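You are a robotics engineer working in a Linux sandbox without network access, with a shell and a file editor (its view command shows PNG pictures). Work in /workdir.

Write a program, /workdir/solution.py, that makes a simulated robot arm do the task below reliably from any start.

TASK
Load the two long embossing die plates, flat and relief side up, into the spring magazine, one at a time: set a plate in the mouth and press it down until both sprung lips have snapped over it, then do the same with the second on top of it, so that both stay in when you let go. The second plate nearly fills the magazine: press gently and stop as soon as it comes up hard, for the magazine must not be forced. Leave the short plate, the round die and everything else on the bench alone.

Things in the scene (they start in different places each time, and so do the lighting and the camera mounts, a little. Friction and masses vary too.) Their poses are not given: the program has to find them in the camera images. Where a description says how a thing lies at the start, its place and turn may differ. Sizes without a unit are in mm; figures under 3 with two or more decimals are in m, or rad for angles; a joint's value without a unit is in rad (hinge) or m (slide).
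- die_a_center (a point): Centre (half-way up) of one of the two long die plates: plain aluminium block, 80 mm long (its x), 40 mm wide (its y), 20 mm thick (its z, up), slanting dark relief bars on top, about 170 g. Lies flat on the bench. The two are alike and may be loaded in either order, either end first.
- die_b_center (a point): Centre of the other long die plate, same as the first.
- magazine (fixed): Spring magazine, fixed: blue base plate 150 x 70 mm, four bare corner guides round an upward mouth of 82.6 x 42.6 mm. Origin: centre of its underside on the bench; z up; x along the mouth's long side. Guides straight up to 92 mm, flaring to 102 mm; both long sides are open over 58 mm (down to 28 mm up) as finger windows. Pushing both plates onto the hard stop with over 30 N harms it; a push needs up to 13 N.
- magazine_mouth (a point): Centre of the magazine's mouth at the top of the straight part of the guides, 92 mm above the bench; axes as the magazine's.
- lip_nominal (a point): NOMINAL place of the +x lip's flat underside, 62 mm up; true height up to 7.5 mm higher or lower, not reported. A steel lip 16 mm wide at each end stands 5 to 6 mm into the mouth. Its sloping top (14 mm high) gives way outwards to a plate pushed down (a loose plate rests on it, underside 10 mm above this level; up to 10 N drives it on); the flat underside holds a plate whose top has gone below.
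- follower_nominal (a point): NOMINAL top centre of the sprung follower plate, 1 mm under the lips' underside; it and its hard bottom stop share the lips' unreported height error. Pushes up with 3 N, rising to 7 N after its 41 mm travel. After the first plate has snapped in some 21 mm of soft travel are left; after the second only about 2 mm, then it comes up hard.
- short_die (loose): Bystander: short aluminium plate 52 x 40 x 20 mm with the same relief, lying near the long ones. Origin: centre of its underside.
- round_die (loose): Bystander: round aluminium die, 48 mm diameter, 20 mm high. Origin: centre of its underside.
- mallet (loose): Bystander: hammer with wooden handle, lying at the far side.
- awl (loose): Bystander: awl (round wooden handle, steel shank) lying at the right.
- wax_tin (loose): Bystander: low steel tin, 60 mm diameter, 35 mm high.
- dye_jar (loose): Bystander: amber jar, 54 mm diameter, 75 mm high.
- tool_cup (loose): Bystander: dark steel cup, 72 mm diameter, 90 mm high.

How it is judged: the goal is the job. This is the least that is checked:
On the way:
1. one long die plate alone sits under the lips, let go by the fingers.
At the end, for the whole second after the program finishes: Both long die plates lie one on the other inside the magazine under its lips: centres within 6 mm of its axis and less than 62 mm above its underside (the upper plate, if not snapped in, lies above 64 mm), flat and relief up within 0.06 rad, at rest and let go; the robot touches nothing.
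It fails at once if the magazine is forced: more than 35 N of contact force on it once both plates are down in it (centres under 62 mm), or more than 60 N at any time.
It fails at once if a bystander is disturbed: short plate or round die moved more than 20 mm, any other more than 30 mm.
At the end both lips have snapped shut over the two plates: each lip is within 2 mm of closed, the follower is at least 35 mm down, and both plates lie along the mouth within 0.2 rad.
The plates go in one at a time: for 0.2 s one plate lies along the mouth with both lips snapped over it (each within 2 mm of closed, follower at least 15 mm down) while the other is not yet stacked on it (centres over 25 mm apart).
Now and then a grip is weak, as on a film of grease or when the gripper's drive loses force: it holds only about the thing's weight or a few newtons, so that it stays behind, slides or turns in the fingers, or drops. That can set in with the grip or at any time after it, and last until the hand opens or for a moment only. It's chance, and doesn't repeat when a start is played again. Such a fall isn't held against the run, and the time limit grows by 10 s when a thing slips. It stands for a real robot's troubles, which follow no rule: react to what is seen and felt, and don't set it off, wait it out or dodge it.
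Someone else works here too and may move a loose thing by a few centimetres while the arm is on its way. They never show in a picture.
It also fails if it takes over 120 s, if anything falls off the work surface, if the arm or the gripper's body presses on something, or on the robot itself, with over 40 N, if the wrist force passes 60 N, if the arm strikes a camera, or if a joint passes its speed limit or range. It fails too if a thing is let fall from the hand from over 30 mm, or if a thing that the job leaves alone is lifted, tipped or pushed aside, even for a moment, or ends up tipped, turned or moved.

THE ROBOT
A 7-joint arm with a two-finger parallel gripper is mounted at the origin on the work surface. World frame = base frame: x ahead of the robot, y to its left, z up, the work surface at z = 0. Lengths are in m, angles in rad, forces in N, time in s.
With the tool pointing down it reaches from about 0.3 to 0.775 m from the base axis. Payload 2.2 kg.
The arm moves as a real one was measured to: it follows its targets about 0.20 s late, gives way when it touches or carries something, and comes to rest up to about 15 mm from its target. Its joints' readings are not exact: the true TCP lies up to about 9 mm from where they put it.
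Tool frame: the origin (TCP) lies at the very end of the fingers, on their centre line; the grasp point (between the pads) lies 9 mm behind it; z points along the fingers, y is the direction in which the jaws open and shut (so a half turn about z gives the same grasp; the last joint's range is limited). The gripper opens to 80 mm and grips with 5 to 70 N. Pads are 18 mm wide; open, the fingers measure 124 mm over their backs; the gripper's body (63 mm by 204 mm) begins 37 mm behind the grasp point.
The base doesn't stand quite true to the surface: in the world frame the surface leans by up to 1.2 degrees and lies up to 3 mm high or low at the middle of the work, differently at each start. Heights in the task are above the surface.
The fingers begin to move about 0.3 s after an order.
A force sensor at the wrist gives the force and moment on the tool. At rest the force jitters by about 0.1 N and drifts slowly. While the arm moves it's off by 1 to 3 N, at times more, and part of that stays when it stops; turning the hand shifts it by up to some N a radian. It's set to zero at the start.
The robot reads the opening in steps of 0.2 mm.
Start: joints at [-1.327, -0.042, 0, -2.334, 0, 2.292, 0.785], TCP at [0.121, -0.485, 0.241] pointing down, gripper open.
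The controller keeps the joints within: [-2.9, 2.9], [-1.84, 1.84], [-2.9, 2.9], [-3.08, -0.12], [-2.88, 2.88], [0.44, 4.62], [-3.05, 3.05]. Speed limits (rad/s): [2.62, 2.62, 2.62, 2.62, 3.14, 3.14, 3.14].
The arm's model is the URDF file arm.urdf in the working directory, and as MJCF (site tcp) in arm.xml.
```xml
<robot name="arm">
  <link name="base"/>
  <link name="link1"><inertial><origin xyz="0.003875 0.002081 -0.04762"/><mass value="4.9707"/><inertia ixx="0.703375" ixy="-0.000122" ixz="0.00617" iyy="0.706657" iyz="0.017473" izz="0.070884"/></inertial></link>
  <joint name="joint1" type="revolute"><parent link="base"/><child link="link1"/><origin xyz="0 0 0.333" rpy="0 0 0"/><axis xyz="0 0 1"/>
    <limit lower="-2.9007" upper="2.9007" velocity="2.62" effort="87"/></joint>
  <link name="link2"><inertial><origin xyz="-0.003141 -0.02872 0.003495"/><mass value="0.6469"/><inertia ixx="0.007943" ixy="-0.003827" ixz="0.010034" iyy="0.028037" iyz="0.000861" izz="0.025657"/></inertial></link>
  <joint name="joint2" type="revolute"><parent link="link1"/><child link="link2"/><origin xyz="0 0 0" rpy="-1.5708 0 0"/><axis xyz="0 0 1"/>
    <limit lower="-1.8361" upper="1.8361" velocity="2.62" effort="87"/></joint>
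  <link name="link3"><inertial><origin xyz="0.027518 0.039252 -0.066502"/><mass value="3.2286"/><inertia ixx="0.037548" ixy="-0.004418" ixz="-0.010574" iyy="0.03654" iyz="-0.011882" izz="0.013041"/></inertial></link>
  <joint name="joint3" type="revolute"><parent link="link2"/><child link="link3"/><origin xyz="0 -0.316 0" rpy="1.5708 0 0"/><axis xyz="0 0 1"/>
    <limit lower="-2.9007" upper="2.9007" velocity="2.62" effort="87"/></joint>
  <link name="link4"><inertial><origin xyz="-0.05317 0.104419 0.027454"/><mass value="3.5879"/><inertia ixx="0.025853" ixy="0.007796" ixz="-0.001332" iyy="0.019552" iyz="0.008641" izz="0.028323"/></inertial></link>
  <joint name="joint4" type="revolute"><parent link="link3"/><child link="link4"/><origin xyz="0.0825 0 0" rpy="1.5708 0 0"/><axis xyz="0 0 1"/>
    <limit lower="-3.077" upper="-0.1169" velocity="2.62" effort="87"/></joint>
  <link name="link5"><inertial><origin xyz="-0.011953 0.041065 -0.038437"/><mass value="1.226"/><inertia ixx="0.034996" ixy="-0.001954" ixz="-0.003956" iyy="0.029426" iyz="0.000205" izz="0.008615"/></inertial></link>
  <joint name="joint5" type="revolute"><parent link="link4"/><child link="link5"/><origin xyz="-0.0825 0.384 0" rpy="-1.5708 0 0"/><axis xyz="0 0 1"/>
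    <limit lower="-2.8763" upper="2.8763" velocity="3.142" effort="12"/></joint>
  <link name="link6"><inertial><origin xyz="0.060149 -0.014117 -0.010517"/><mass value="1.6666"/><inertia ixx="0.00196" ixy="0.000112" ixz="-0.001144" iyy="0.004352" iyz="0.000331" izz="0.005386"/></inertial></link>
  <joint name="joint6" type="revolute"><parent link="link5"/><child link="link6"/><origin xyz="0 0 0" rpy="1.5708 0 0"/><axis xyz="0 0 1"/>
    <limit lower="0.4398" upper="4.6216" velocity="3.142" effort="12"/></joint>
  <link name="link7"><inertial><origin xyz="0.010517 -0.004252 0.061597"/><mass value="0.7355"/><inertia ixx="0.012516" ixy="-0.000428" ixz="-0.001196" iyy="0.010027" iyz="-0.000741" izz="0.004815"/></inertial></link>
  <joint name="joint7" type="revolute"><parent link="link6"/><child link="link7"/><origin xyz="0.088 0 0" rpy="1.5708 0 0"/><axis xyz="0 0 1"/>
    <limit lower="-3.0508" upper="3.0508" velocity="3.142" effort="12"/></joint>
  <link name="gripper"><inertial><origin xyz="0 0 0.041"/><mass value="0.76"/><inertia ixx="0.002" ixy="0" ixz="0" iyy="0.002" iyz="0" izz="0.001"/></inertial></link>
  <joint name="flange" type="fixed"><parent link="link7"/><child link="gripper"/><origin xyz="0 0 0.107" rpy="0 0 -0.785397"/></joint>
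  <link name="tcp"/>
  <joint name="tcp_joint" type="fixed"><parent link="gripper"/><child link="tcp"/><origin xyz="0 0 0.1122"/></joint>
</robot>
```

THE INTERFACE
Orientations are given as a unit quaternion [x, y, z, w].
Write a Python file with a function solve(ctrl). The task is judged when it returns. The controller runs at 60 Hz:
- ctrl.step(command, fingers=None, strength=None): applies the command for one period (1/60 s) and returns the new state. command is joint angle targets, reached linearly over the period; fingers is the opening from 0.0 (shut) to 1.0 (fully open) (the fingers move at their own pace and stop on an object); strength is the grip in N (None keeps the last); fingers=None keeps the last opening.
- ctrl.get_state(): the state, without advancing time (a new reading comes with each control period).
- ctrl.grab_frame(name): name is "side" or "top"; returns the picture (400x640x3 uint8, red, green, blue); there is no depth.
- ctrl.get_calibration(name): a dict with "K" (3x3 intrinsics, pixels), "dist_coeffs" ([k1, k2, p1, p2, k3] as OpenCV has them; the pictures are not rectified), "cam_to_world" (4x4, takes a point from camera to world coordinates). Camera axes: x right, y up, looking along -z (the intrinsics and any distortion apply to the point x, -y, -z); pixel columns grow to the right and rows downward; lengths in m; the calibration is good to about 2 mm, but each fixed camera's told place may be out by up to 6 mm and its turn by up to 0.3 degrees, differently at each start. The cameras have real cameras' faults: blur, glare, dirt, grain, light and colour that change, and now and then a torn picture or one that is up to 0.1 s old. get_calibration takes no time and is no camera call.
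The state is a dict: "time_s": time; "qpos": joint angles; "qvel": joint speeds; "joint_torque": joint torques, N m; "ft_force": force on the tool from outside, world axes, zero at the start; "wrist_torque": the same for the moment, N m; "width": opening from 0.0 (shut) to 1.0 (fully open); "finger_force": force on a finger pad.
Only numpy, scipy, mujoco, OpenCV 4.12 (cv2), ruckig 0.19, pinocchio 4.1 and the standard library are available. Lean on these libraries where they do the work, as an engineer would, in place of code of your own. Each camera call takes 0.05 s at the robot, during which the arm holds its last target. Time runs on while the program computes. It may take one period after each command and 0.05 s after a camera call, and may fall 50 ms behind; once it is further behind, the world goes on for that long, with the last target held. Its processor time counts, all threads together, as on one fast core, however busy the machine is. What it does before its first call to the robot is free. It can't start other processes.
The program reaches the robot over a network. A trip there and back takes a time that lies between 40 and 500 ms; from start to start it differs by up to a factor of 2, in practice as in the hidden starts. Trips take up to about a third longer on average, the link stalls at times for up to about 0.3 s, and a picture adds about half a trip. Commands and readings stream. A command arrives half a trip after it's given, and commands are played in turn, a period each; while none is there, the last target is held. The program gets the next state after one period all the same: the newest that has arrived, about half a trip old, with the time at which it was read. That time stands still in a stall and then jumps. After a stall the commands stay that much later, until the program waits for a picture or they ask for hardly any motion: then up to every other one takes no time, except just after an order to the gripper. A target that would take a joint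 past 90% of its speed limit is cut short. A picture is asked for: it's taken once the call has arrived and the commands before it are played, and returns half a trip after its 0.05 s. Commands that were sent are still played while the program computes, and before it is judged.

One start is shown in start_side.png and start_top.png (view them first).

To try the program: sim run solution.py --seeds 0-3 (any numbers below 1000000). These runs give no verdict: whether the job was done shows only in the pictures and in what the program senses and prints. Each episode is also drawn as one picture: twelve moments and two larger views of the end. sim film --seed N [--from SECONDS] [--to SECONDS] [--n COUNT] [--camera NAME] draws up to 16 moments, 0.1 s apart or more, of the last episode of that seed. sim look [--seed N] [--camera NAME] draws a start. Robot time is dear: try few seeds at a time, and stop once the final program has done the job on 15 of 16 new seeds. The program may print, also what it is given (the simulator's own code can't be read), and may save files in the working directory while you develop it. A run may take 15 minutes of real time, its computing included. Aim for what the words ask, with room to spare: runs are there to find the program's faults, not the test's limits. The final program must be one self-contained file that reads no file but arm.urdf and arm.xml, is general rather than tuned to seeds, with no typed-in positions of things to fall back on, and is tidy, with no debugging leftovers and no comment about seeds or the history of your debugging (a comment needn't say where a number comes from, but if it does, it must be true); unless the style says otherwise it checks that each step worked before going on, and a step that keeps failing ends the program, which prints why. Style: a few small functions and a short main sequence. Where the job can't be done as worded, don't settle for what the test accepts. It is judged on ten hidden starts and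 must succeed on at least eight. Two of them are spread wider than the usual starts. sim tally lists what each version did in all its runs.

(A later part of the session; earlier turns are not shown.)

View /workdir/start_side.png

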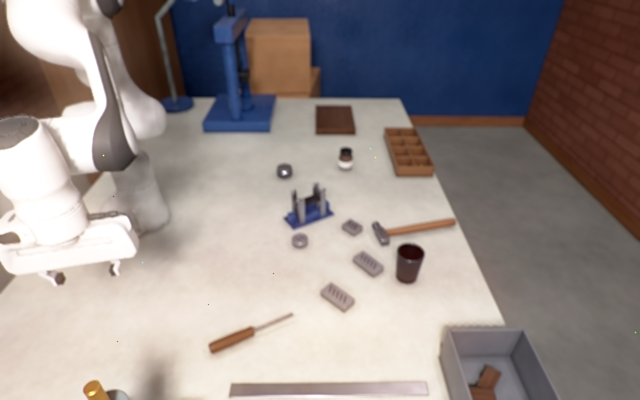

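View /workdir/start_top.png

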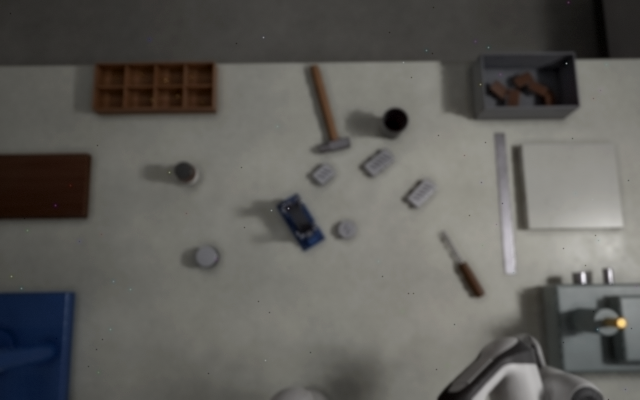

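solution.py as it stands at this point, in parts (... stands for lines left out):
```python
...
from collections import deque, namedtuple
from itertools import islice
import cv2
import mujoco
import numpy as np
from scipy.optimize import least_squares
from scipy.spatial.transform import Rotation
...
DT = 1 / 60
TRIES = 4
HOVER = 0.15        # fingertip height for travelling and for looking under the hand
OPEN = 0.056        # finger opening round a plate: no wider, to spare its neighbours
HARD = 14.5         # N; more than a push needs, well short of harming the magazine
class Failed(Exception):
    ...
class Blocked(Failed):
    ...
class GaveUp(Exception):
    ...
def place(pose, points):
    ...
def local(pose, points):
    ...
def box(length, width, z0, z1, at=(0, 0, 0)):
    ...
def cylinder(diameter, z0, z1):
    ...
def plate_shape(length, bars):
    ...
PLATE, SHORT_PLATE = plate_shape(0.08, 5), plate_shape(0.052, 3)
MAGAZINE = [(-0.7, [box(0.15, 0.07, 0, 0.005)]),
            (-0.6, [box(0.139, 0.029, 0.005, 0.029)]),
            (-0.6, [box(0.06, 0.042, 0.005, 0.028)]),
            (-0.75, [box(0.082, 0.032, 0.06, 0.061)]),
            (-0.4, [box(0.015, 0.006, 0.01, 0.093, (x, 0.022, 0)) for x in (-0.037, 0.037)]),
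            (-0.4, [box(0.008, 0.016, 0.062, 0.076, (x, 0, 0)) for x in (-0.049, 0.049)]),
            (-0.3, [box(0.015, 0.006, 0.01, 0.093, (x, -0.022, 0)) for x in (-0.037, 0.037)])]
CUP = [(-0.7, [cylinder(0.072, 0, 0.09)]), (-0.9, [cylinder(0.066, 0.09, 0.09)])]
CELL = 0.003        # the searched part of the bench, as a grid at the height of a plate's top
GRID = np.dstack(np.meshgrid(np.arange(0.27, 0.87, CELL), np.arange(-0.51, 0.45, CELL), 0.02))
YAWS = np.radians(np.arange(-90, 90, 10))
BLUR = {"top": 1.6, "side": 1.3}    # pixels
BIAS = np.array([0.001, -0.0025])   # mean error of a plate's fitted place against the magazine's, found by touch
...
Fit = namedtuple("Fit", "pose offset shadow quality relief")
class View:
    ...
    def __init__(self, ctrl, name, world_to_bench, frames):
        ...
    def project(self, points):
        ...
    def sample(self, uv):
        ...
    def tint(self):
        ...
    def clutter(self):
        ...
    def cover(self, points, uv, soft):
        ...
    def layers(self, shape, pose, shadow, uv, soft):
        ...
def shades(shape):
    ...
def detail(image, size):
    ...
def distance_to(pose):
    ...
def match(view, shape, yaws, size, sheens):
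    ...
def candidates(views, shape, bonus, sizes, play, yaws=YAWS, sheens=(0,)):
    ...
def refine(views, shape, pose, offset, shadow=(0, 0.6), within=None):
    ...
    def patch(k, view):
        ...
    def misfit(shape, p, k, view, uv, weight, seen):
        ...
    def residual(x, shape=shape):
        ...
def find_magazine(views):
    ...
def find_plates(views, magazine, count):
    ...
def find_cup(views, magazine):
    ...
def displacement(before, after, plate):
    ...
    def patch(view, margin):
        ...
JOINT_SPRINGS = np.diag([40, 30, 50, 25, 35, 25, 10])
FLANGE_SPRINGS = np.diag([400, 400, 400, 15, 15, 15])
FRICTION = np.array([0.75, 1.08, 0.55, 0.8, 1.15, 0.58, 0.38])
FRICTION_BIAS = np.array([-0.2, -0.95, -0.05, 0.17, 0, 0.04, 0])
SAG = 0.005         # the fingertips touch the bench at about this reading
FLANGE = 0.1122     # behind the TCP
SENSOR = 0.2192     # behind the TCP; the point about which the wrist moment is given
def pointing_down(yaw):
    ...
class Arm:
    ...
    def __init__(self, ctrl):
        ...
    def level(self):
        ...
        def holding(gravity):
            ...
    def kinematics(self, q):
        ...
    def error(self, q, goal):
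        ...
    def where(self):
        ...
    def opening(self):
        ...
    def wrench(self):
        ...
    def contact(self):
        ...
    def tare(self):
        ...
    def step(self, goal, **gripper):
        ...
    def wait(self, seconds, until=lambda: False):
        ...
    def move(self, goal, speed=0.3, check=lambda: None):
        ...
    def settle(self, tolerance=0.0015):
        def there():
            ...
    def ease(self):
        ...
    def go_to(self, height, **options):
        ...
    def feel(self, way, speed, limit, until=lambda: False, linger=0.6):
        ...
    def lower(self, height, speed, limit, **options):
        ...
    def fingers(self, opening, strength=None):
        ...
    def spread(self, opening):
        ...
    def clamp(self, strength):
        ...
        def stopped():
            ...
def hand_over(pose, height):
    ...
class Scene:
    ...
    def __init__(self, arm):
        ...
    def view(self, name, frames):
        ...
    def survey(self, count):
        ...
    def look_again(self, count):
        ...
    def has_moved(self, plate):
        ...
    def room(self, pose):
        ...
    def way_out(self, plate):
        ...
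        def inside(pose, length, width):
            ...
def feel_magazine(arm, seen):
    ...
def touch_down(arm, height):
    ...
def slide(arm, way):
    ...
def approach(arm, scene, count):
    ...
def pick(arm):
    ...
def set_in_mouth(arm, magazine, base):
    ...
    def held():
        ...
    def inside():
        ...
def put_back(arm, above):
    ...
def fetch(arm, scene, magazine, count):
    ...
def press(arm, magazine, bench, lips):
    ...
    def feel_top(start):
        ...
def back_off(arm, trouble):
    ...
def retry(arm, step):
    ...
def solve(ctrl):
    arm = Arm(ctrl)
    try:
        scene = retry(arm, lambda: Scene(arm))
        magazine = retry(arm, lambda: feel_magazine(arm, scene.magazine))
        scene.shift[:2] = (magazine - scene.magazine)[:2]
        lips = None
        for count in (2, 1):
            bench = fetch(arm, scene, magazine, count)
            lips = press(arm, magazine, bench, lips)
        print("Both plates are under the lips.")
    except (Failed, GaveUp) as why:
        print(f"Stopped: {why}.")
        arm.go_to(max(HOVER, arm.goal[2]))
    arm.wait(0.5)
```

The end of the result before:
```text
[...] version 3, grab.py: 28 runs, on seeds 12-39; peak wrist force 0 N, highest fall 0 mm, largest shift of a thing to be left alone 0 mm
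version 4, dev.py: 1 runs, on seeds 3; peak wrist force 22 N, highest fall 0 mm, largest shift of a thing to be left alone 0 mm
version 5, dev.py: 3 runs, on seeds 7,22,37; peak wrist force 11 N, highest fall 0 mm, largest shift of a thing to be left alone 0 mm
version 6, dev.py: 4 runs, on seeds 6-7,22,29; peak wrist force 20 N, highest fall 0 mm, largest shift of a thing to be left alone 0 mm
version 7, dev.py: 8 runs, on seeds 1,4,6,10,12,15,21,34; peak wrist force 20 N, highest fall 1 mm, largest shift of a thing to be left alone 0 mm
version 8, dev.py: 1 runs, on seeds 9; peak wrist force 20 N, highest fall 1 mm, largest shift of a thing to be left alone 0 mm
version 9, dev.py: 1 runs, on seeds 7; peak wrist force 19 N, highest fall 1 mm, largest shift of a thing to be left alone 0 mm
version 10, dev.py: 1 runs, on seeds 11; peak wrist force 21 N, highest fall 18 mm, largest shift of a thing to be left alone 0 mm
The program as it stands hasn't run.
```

```bash
cd /workdir && ls -lt logs | head -20; cat > t20.py <<'E'
import pickle,glob,os,numpy as np,cv2,sys
import matplotlib
E
python3 -c "import matplotlib" ; cat pl.py
```

```text
total 168024
-rw-r--r-- 1 agent agent 14105361 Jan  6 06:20 279309.pkl
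-rw-r--r-- 1 agent agent 20484525 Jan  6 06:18 250678.pkl
-rw-r--r-- 1 agent agent 17336731 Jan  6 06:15 313969.pkl
-rw-r--r-- 1 agent agent 12034749 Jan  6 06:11 303882.pkl
-rw-r--r-- 1 agent agent 12159592 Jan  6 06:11 282785.pkl
-rw-r--r-- 1 agent agent  7643592 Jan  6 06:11 332352.pkl
-rw-r--r-- 1 agent agent  7815990 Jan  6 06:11 268664.pkl
-rw-r--r-- 1 agent agent  7643013 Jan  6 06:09 303541.pkl
-rw-r--r-- 1 agent agent  7714739 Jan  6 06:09 295867.pkl
-rw-r--r-- 1 agent agent  7672051 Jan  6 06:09 313534.pkl
-rw-r--r-- 1 agent agent  7724741 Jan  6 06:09 295819.pkl
-rw-r--r-- 1 agent agent 16061956 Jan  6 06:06 286403.pkl
-rw-r--r-- 1 agent agent 11792702 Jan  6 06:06 301897.pkl
-rw-r--r-- 1 agent agent 10060035 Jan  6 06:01 313616.pkl
-rw-r--r-- 1 agent agent 11771639 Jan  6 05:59 276801.pkl
import sys,pickle;from solution import *;from plot import plot
L,F,cal,cmd,s0=pickle.load(open('logs/%s.pkl'%sys.argv[1],'rb'))
class C:
    def get_state(s):return s0
A=Arm(C());t0,t1=(map(float,sys.argv[2:4]) if len(sys.argv)>2 else (0,999))
L=[l for l in L if t0<l[0]['time_s']<t1];t=[l[0]['time_s'] for l in L]
E=np.array([-A.error(l[0]['qpos'],l[1])[0] for l in L]);G=np.array([l[1] for l in L])
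plot('p.png',t,[('z goal, meas mm',np.c_[G[:,2],G[:,2]+E[:,2]].clip(-1,.16)*1e3),('err mm',(E[:,:3]*1e3).clip(-8,8)),('rot err',E[:,3:].clip(-.03,.03)),('trim',np.array([l[2] for l in L])*1e3),('F',[l[0]['ft_force']-l[4][:3] for l in L]),('T',[l[0]['wrist_torque']-l[4][3:] for l in L]),('w, finger F',[[l[0]['width']*80,l[0]['finger_force']] for l in L])],W=1900)
Traceback (most recent call last):
  File "<string>", line 1, in <module>
    import matplotlib
ModuleNotFoundError: No module named 'matplotlib'
```

```bash
cd /workdir && cat > t20.py <<'E'
import pickle,glob,os,numpy as np
from solution import *
for f in sorted(glob.glob('logs/*.pkl'),key=os.path.getmtime)[-13:]:
    L,F,cal,cmd,s0=pickle.load(open(f,'rb'))
    class C:
        def get_state(s):return s0
    A=Arm(C())
    Z=np.array([l[4] for l in L]);G=np.array([l[1] for l in L]);Fz=np.array([l[0]['ft_force'][2] for l in L])
    print(f)
    for i in np.where(np.abs(np.diff(Z,axis=0)).sum(1)>0)[0]+1:
        if L[i][0]['width']<0.05 and G[i,2]<0.135:
            j=i+1
            while abs(G[j+1,2]-G[j,2]+0.025/60)<1e-6:j+=1
            fz=np.convolve(Fz[i-3:j+40]-Z[i,2],np.ones(4)/4,'valid')
            z=[A.kinematics(L[k][0]['qpos'])[0][2] for k in (i,j)]
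            print('  z %.0f->%.1f'%(z[0]*1e3,z[1]*1e3),' '.join('%.1f'%x for x in fz[(j-i)%4:j-i+1:4]),'|',' '.join('%.1f'%x for x in fz[j-i+4::4]))
E
python3 t20.py
```

```text
logs/301897.pkl
  z 111->84.9 0.0 0.1 -0.0 -0.2 0.0 -0.1 -0.1 0.0 -0.1 -0.1 0.1 -0.1 -0.3 0.3 0.4 0.7 0.6 0.6 0.6 0.1 2.7 | 3.5 3.6 4.3 4.6 5.2 5.6 5.7 6.1 6.0
  z 73->55.9 -0.2 -0.5 -0.3 -0.2 -0.1 -0.3 -0.2 0.4 0.6 0.2 -0.1 -0.1 0.0 0.1 0.1 0.4 2.0 | 3.4 3.9 3.8 3.5 4.0 3.9 3.5 3.4 2.8
  z 113->84.6 -0.0 0.0 -0.0 -0.1 -0.1 0.3 0.3 0.0 0.4 -0.3 -0.6 -0.3 0.2 0.4 0.2 0.3 0.2 0.1 0.0 0.5 0.3 2.5 | 2.7 3.5 4.1 4.2 4.5 4.5 4.8 6.3 2.5
  z 75->55.2 -0.4 -0.5 -0.2 -0.3 -0.5 -0.3 0.0 0.1 0.1 -0.2 -0.3 -0.1 -0.1 -0.1 -0.3 0.1 -0.3 2.8 | 3.3 6.8 9.1 8.7 9.3 9.6 5.9 2.4 1.8
logs/286403.pkl
  z 112->88.5 0.1 0.2 0.0 0.1 0.3 0.5 -0.2 -0.1 0.0 -0.0 -0.2 -0.2 -0.4 -0.5 -0.2 0.0 2.2 | 2.6 3.0 2.8 3.1 3.7 4.2 4.2 4.6 4.7
  z 79->59.3 -0.5 -0.4 -0.4 -0.4 -0.4 -0.3 -0.2 0.3 -0.4 -0.6 -0.6 -0.1 -0.3 -0.1 0.5 2.1 | 2.4 2.3 2.4 2.4 2.5 2.5 2.7 2.5 1.5
  z 110->88.7 -0.0 -0.1 0.1 0.1 0.3 0.4 0.4 0.5 0.1 -0.4 -0.2 -0.4 -0.3 0.0 0.4 0.2 2.2 | 3.1 3.5 3.8 4.4 4.8 4.7 5.3 5.6 5.7
  z 80->59.1 -0.2 -0.5 -0.7 -0.7 -0.6 -0.4 -0.3 -0.4 -0.6 -0.8 -1.2 -0.7 -0.5 -0.5 -0.7 -0.1 2.0 | 1.9 5.6 6.3 6.3 6.6 6.5 3.2 0.6 -1.9
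logs/295819.pkl
  z 115->100.4 -0.1 -0.2 -0.2 -0.1 0.1 0.1 0.4 0.2 -0.3 -0.8 -0.2 2.3 | 2.8 2.7 3.1 3.7 4.0 4.4 4.4 4.6 4.9
  z 92->70.9 -0.1 -0.3 -0.7 -0.6 -0.5 -0.7 -0.5 -0.4 -0.6 -0.4 -0.5 -0.9 -0.8 -0.9 -0.5 -0.6 -0.5 1.0 2.0 | 2.2 2.3 2.4 2.6 2.7 2.7 2.7 2.7 2.6
  z 116->100.9 -0.2 -0.1 0.2 0.4 0.8 1.0 0.7 0.5 0.3 0.4 0.3 2.3 | 3.4 3.2 3.1 3.1 4.0 5.2 5.3 5.2 5.4
  z 90->71.5 -0.1 -0.4 -0.3 -0.3 -0.4 -0.2 -0.3 0.0 0.1 -0.0 0.1 -0.0 -0.3 -0.4 -0.5 -0.1 -0.4 2.0 | 2.8 3.2 3.2 7.7 8.9 8.6 8.8 9.3 7.6
logs/313534.pkl
  z 115->96.0 -0.1 -0.1 -0.1 -0.2 -0.2 -0.1 0.0 0.3 -0.0 -0.1 0.4 -0.4 -0.4 -0.7 -0.1 -0.2 -0.1 2.1 | 2.3 2.8 2.9 3.0 3.2 3.2 4.2 3.4 4.0
  z 89->66.8 -0.1 -0.3 -0.1 -0.2 -0.3 0.0 0.1 0.1 -0.1 -0.3 -0.3 -0.2 -0.4 0.0 -0.0 -0.5 -0.3 0.5 2.1 | 2.5 2.9 2.8 2.9 2.9 3.0 2.9 2.3 2.4
  z 118->96.3 -0.0 0.1 0.0 0.0 0.0 0.1 0.3 0.4 0.1 0.0 -0.1 0.3 -0.4 -0.4 -0.3 -0.4 -0.4 2.1 | 2.7 3.0 3.4 3.5 3.7 3.9 4.0 4.3 4.6
  z 87->66.7 0.0 -0.3 -0.4 -0.4 -0.3 -0.3 -0.1 0.1 0.2 0.1 -0.2 -0.1 -0.2 -0.2 -0.1 -0.5 -0.7 -0.5 1.8 2.1 | 2.3 4.0 4.0 5.9 7.1 7.6 7.5 6.8 3.3
logs/295867.pkl
  z 116->92.2 0.2 0.3 0.4 0.1 -0.0 -0.0 0.3 0.2 0.3 0.1 0.2 0.5 0.6 0.6 0.3 0.4 2.2 | 2.9 3.3 3.7 4.2 4.4 4.4 4.5 4.6 5.2
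  z 83->62.0 -0.1 -0.7 -0.8 -0.7 -0.7 -0.4 -0.1 0.1 -0.5 -0.3 -0.4 -0.9 -0.6 -0.2 -0.1 -0.0 1.8 1.9 2.1 | 2.2 2.5 2.5 2.4 3.2 2.8 2.8 2.3 1.7
  z 118->92.2 -0.0 0.1 -0.0 -0.1 -0.0 0.3 0.7 0.8 0.3 0.0 -0.6 0.4 0.5 0.5 0.6 0.3 -0.2 2.4 | 2.9 3.2 3.7 3.7 3.7 4.0 4.2 4.6 4.7
  z 83->61.7 0.0 -0.4 -0.5 -0.6 -0.6 -0.6 -0.1 0.2 0.0 -0.5 -0.2 0.2 0.1 -0.0 0.0 0.2 0.2 1.7 1.7 2.7 | 4.0 6.4 6.4 7.2 8.1 8.5 8.0 3.2 1.0
logs/303541.pkl
  z 113->86.7 0.0 -0.1 0.0 0.0 0.1 0.0 0.2 0.1 0.4 0.7 0.6 -0.4 0.1 0.2 0.0 0.3 0.4 0.4 0.0 0.1 2.3 | 3.1 3.3 3.5 4.0 4.4 4.3 4.4 5.2 2.0
  z 78->57.9 -0.2 -0.0 -0.1 -0.1 -0.2 -0.1 0.3 0.2 0.2 0.2 0.1 0.0 0.3 0.4 0.3 0.2 2.0 | 2.6 2.5 2.8 3.1 3.2 2.7 2.1 1.3 0.5
  z 111->87.2 0.0 0.0 0.1 0.1 0.0 0.1 0.1 0.6 0.5 0.3 0.3 0.5 0.2 -0.0 -0.0 -0.2 -0.1 0.2 2.7 | 3.2 3.3 3.9 4.3 4.6 4.8 5.2 5.3 5.4
  z 78->57.7 -0.1 -0.4 -0.5 -0.5 -0.5 -0.3 -0.0 0.2 0.3 0.6 -0.1 -0.2 0.0 0.2 -0.1 -0.3 -0.1 2.2 | 2.9 4.9 8.1 8.1 8.4 9.1 9.2 6.2 2.1
logs/268664.pkl
  z 116->91.7 0.0 0.1 0.0 0.1 0.5 0.2 0.1 -0.0 0.2 -0.1 -0.4 -0.4 -0.0 0.4 0.8 0.4 0.2 2.3 | 2.5 2.9 3.3 3.4 3.6 3.8 4.4 4.7 4.0
  z 81->62.2 -0.2 -0.4 -0.0 0.0 0.1 0.2 0.2 0.4 0.2 0.1 0.2 0.5 -0.1 -0.1 -0.4 -0.4 -0.3 2.2 | 2.7 3.0 3.1 3.4 3.7 3.9 3.8 3.6 3.2
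  z 115->91.3 0.0 0.0 -0.1 -0.1 -0.0 0.1 -0.0 0.2 0.2 -0.0 -0.0 -0.1 -0.0 -0.6 -0.2 -0.3 -0.3 -0.4 -0.4 2.3 | 3.1 3.5 3.5 3.7 3.6 3.9 4.5 5.1 5.8
  z 80->62.7 -0.4 -0.5 -0.7 -0.6 -0.6 -0.7 -0.6 -0.6 -0.3 0.1 -0.3 -0.3 -0.3 -0.3 -0.0 0.1 -0.5 2.1 | 2.7 2.8 3.0 3.2 3.5 8.0 7.3 7.6 8.3
logs/332352.pkl
  z 114->94.8 -0.1 -0.3 0.0 0.0 0.1 0.3 0.6 0.2 0.0 -0.1 0.0 0.3 0.2 2.1 | 2.9 3.0 3.3 3.9 4.6 4.7 5.3 5.6 5.5
  z 84->65.5 0.1 -0.4 -0.4 -0.6 -0.5 -0.4 -0.0 0.3 0.1 -0.1 -0.2 -0.3 -0.3 -0.2 -0.5 2.4 | 2.6 2.9 3.1 3.2 3.1 2.9 2.9 2.2 0.0
  z 114->94.9 0.0 -0.0 -0.0 -0.1 0.2 0.0 0.1 0.1 -0.4 -0.5 -0.5 -0.5 -0.4 -0.5 2.3 | 2.6 3.1 3.6 4.1 4.4 4.7 5.3 5.3 5.4
  z 84->65.6 0.0 -0.0 -0.4 -0.5 -0.5 -0.3 -0.2 -0.1 0.2 -0.1 0.2 -0.5 -0.7 -0.5 -0.1 2.6 | 3.7 3.9 4.3 4.4 4.7 8.8 5.6 3.3 1.9
logs/282785.pkl
  z 113->87.5 0.1 0.2 0.1 0.1 0.3 0.2 0.1 -0.1 0.3 0.5 0.2 -0.0 0.2 0.2 0.1 -0.3 0.2 0.1 -0.4 2.3 | 3.5 3.6 4.1 4.8 5.0 5.6 6.2 6.7 2.8
  z 76->57.9 -0.5 -0.4 -0.4 -0.4 -0.6 -0.7 -0.4 -0.2 -0.3 -0.6 -0.5 -0.3 0.1 0.0 -0.3 -0.3 -0.2 2.5 | 3.3 3.3 3.4 3.8 3.8 4.1 4.3 4.4 3.6
  z 110->84.3 -0.2 0.1 0.1 -0.0 -0.0 -0.1 -0.0 0.2 0.4 0.1 0.1 -0.4 -0.4 -0.5 -0.2 -0.6 -0.1 0.2 0.1 -0.3 -0.1 2.8 | 3.8 4.1 4.7 5.1 5.7 5.2 5.4 2.6 3.5
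  z 77->58.2 -0.0 0.2 -0.1 -0.3 -0.3 -0.2 -0.1 0.2 0.3 0.5 0.1 -0.0 -0.0 0.3 0.1 0.2 -0.2 -0.0 2.5 | 3.3 3.3 8.0 9.8 9.8 10.2 11.5 11.8 8.4
logs/303882.pkl
  z 110->90.9 -0.0 -0.1 -0.2 -0.0 -0.0 0.3 0.4 0.0 -0.3 -0.3 0.1 0.0 -0.4 -0.2 0.2 2.2 | 2.9 2.8 3.4 3.8 4.1 4.2 4.4 4.4 4.9
  z 82->61.5 -0.0 -0.3 -0.5 -0.7 -0.6 -0.5 -0.2 -0.1 -0.5 -0.7 -1.0 -1.1 -0.8 -0.4 -0.6 -0.6 1.0 2.1 | 2.2 2.5 2.6 2.8 2.8 2.6 1.9 1.9 1.1
  z 111->91.1 -0.1 -0.0 -0.1 -0.1 -0.0 0.4 0.2 0.2 0.3 0.1 0.2 0.0 -0.3 -0.2 2.3 | 2.8 2.8 3.3 3.9 4.1 4.6 4.9 5.3 5.4
  z 80->61.7 0.3 0.0 0.1 0.1 0.2 0.3 0.3 0.5 0.5 -0.0 -0.3 0.1 -0.2 0.1 -0.1 2.0 | 2.9 3.1 3.3 3.5 6.2 6.1 5.5 2.7 1.6
logs/313969.pkl
  z 113->93.2 -0.0 -0.2 -0.1 0.1 0.2 0.1 -0.2 -0.1 -0.1 -0.2 -0.5 -0.3 -0.2 0.2 0.5 2.4 | 3.0 2.9 3.3 3.8 4.2 4.5 4.8 4.9 4.8
  z 83->63.8 -0.2 -0.6 -0.7 -0.3 -0.8 -0.6 -0.5 -0.4 -0.4 -0.2 -0.1 -0.3 -0.6 -0.6 -0.8 -1.0 0.1 2.2 | 2.3 2.4 2.4 2.8 3.1 3.1 2.6 2.5 1.9
  z 112->93.4 -0.0 0.0 0.1 -0.0 -0.0 -0.1 -0.0 0.3 0.2 0.3 -0.1 -0.2 -0.2 -0.6 -0.5 2.2 | 2.7 2.9 3.3 3.6 4.2 4.6 4.9 5.6 5.9
  z 82->63.9 -0.1 -0.5 -0.3 -0.3 -0.7 -0.6 -0.3 -0.2 -0.1 -0.4 -0.4 -0.2 -0.4 -0.6 -0.8 -0.6 0.1 2.1 | 2.2 2.6 2.8 7.7 7.8 8.1 8.7 7.8 3.7
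logs/250678.pkl
  z 114->88.8 -0.2 -0.0 0.0 -0.0 0.0 -0.1 -0.0 0.1 -0.6 -0.6 -0.5 -0.2 -0.3 -0.6 -0.1 0.1 0.1 0.4 0.2 -0.1 0.2 2.0 | 2.3 2.8 3.2 3.8 3.8 4.2 4.8 2.3 0.4
  z 79->57.9 -0.3 -0.2 -0.2 -0.2 0.0 0.3 -0.0 -0.2 0.2 0.5 0.1 -0.6 -0.2 0.1 -0.6 -0.4 -0.4 -0.2 1.7 1.8 1.8 2.0 | 2.6 2.6 2.6 2.9 3.1 3.0 3.3 3.0 2.8
  z 112->89.2 0.0 0.2 0.0 -0.2 0.0 0.2 0.2 0.2 0.3 0.2 0.3 0.4 0.7 0.5 0.4 0.3 0.2 -0.2 0.2 2.2 | 3.2 3.6 4.2 4.5 4.6 5.1 5.6 5.8 6.0
  z 79->59.8 -0.1 -0.5 -0.6 -0.6 -0.6 -0.7 -0.6 -0.7 -0.2 0.1 0.2 0.0 -0.4 -0.8 -0.5 -0.6 -0.2 -0.2 2.6 | 2.3 2.4 4.9 7.3 7.1 7.7 8.9 9.2 9.0
logs/279309.pkl
  z 73->52.5 -0.0 0.0 0.0 0.1 0.1 0.2 0.3 0.4 0.4 0.7 0.4 0.4 0.1 0.1 0.1 0.1 0.1 2.9 | 3.6 3.7 3.8 4.2 4.2 4.1 4.4 4.3 4.3
  z 108->78.9 -0.0 0.0 -0.1 -0.1 -0.0 -0.0 0.0 0.0 -0.1 -0.4 -0.2 -0.2 0.1 0.0 -0.2 0.2 0.2 0.5 0.2 0.1 -0.1 -0.1 0.6 1.1 2.8 | 4.3 4.4 4.6 4.9 5.1 5.9 2.9 3.1 3.1
  z 72->52.7 -0.4 -0.4 -0.6 -0.4 -0.3 -0.3 -0.3 -0.0 0.2 0.3 0.2 -0.1 -0.3 -0.3 -0.4 0.1 0.2 0.0 2.4 | 3.9 4.3 6.2 11.3 11.4 11.5 12.6 13.0 10.2
```

```bash
cd /workdir && python3 - <<'E'
s=open('solution.py').read()
s=s.replace('''            lips = press(arm, magazine, bench, lips)
        print("Both plates are under the lips.")
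''','''            lips = press(arm, magazine, bench, lips)
            print(f"A plate is under the lips, its top {1000 * (lips - bench):.0f} mm above the bench.")
        print("Both plates are loaded.")
''')
open('solution.py','w').write(s)
E
awk 'length>120' solution.py; sim run solution.py --seeds 100-103
```

```text
seed 100: ran (69.37 s, 1.92 s of it while the program computed)
  peaks (forces smoothed over 0.04 s; joint_speed as a share of its limit): {'wrist_N': 19.19, 'joint_speed': 0.64}
  printed:
    A plate is under the lips, its top 70 mm above the bench.
    A plate is under the lips, its top 70 mm above the bench.
    Both plates are loaded.
seed 101: ran (69.48 s, 1.86 s of it while the program computed)
  peaks (forces smoothed over 0.04 s; joint_speed as a share of its limit): {'wrist_N': 17.16, 'joint_speed': 0.49}
  printed:
    A plate is under the lips, its top 59 mm above the bench.
    A plate is under the lips, its top 60 mm above the bench.
    Both plates are loaded.
seed 102: ran (78.56 s, 3.2 s of it while the program computed)
  peaks (forces smoothed over 0.04 s; joint_speed as a share of its limit): {'wrist_N': 18.58, 'joint_speed': 0.53}; upsets: ['die_a was moved 26 mm at 20.3 s']
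  printed:
    A plate is under the lips, its top 65 mm above the bench.
    The plate seems to have moved.
    A plate is under the lips, its top 65 mm above the bench.
    Both plates are loaded.
seed 103: ran (82.49 s, 3.18 s of it while the program computed)
  peaks (forces smoothed over 0.04 s; joint_speed as a share of its limit): {'wrist_N': 20.46, 'joint_speed': 0.62}; upsets: ['die_a was moved 18 mm at 5.4 s']
  printed:
    The plate seems to have moved.
    A plate is under the lips, its top 68 mm above the bench.
    A plate is under the lips, its top 66 mm above the bench.
    Both plates are loaded.
seed 100 drawn, picture: /workdir/pics/film_64_100.png
seed 101 drawn, picture: /workdir/pics/film_64_101.png
seed 102 drawn, picture: /workdir/pics/film_64_102.png
seed 103 drawn, picture: /workdir/pics/film_64_103.png
4 run
```

View /workdir/pics/film_64_100.png

View /workdir/pics/film_64_101.png

View /workdir/pics/film_64_102.png

View /workdir/pics/film_64_103.png

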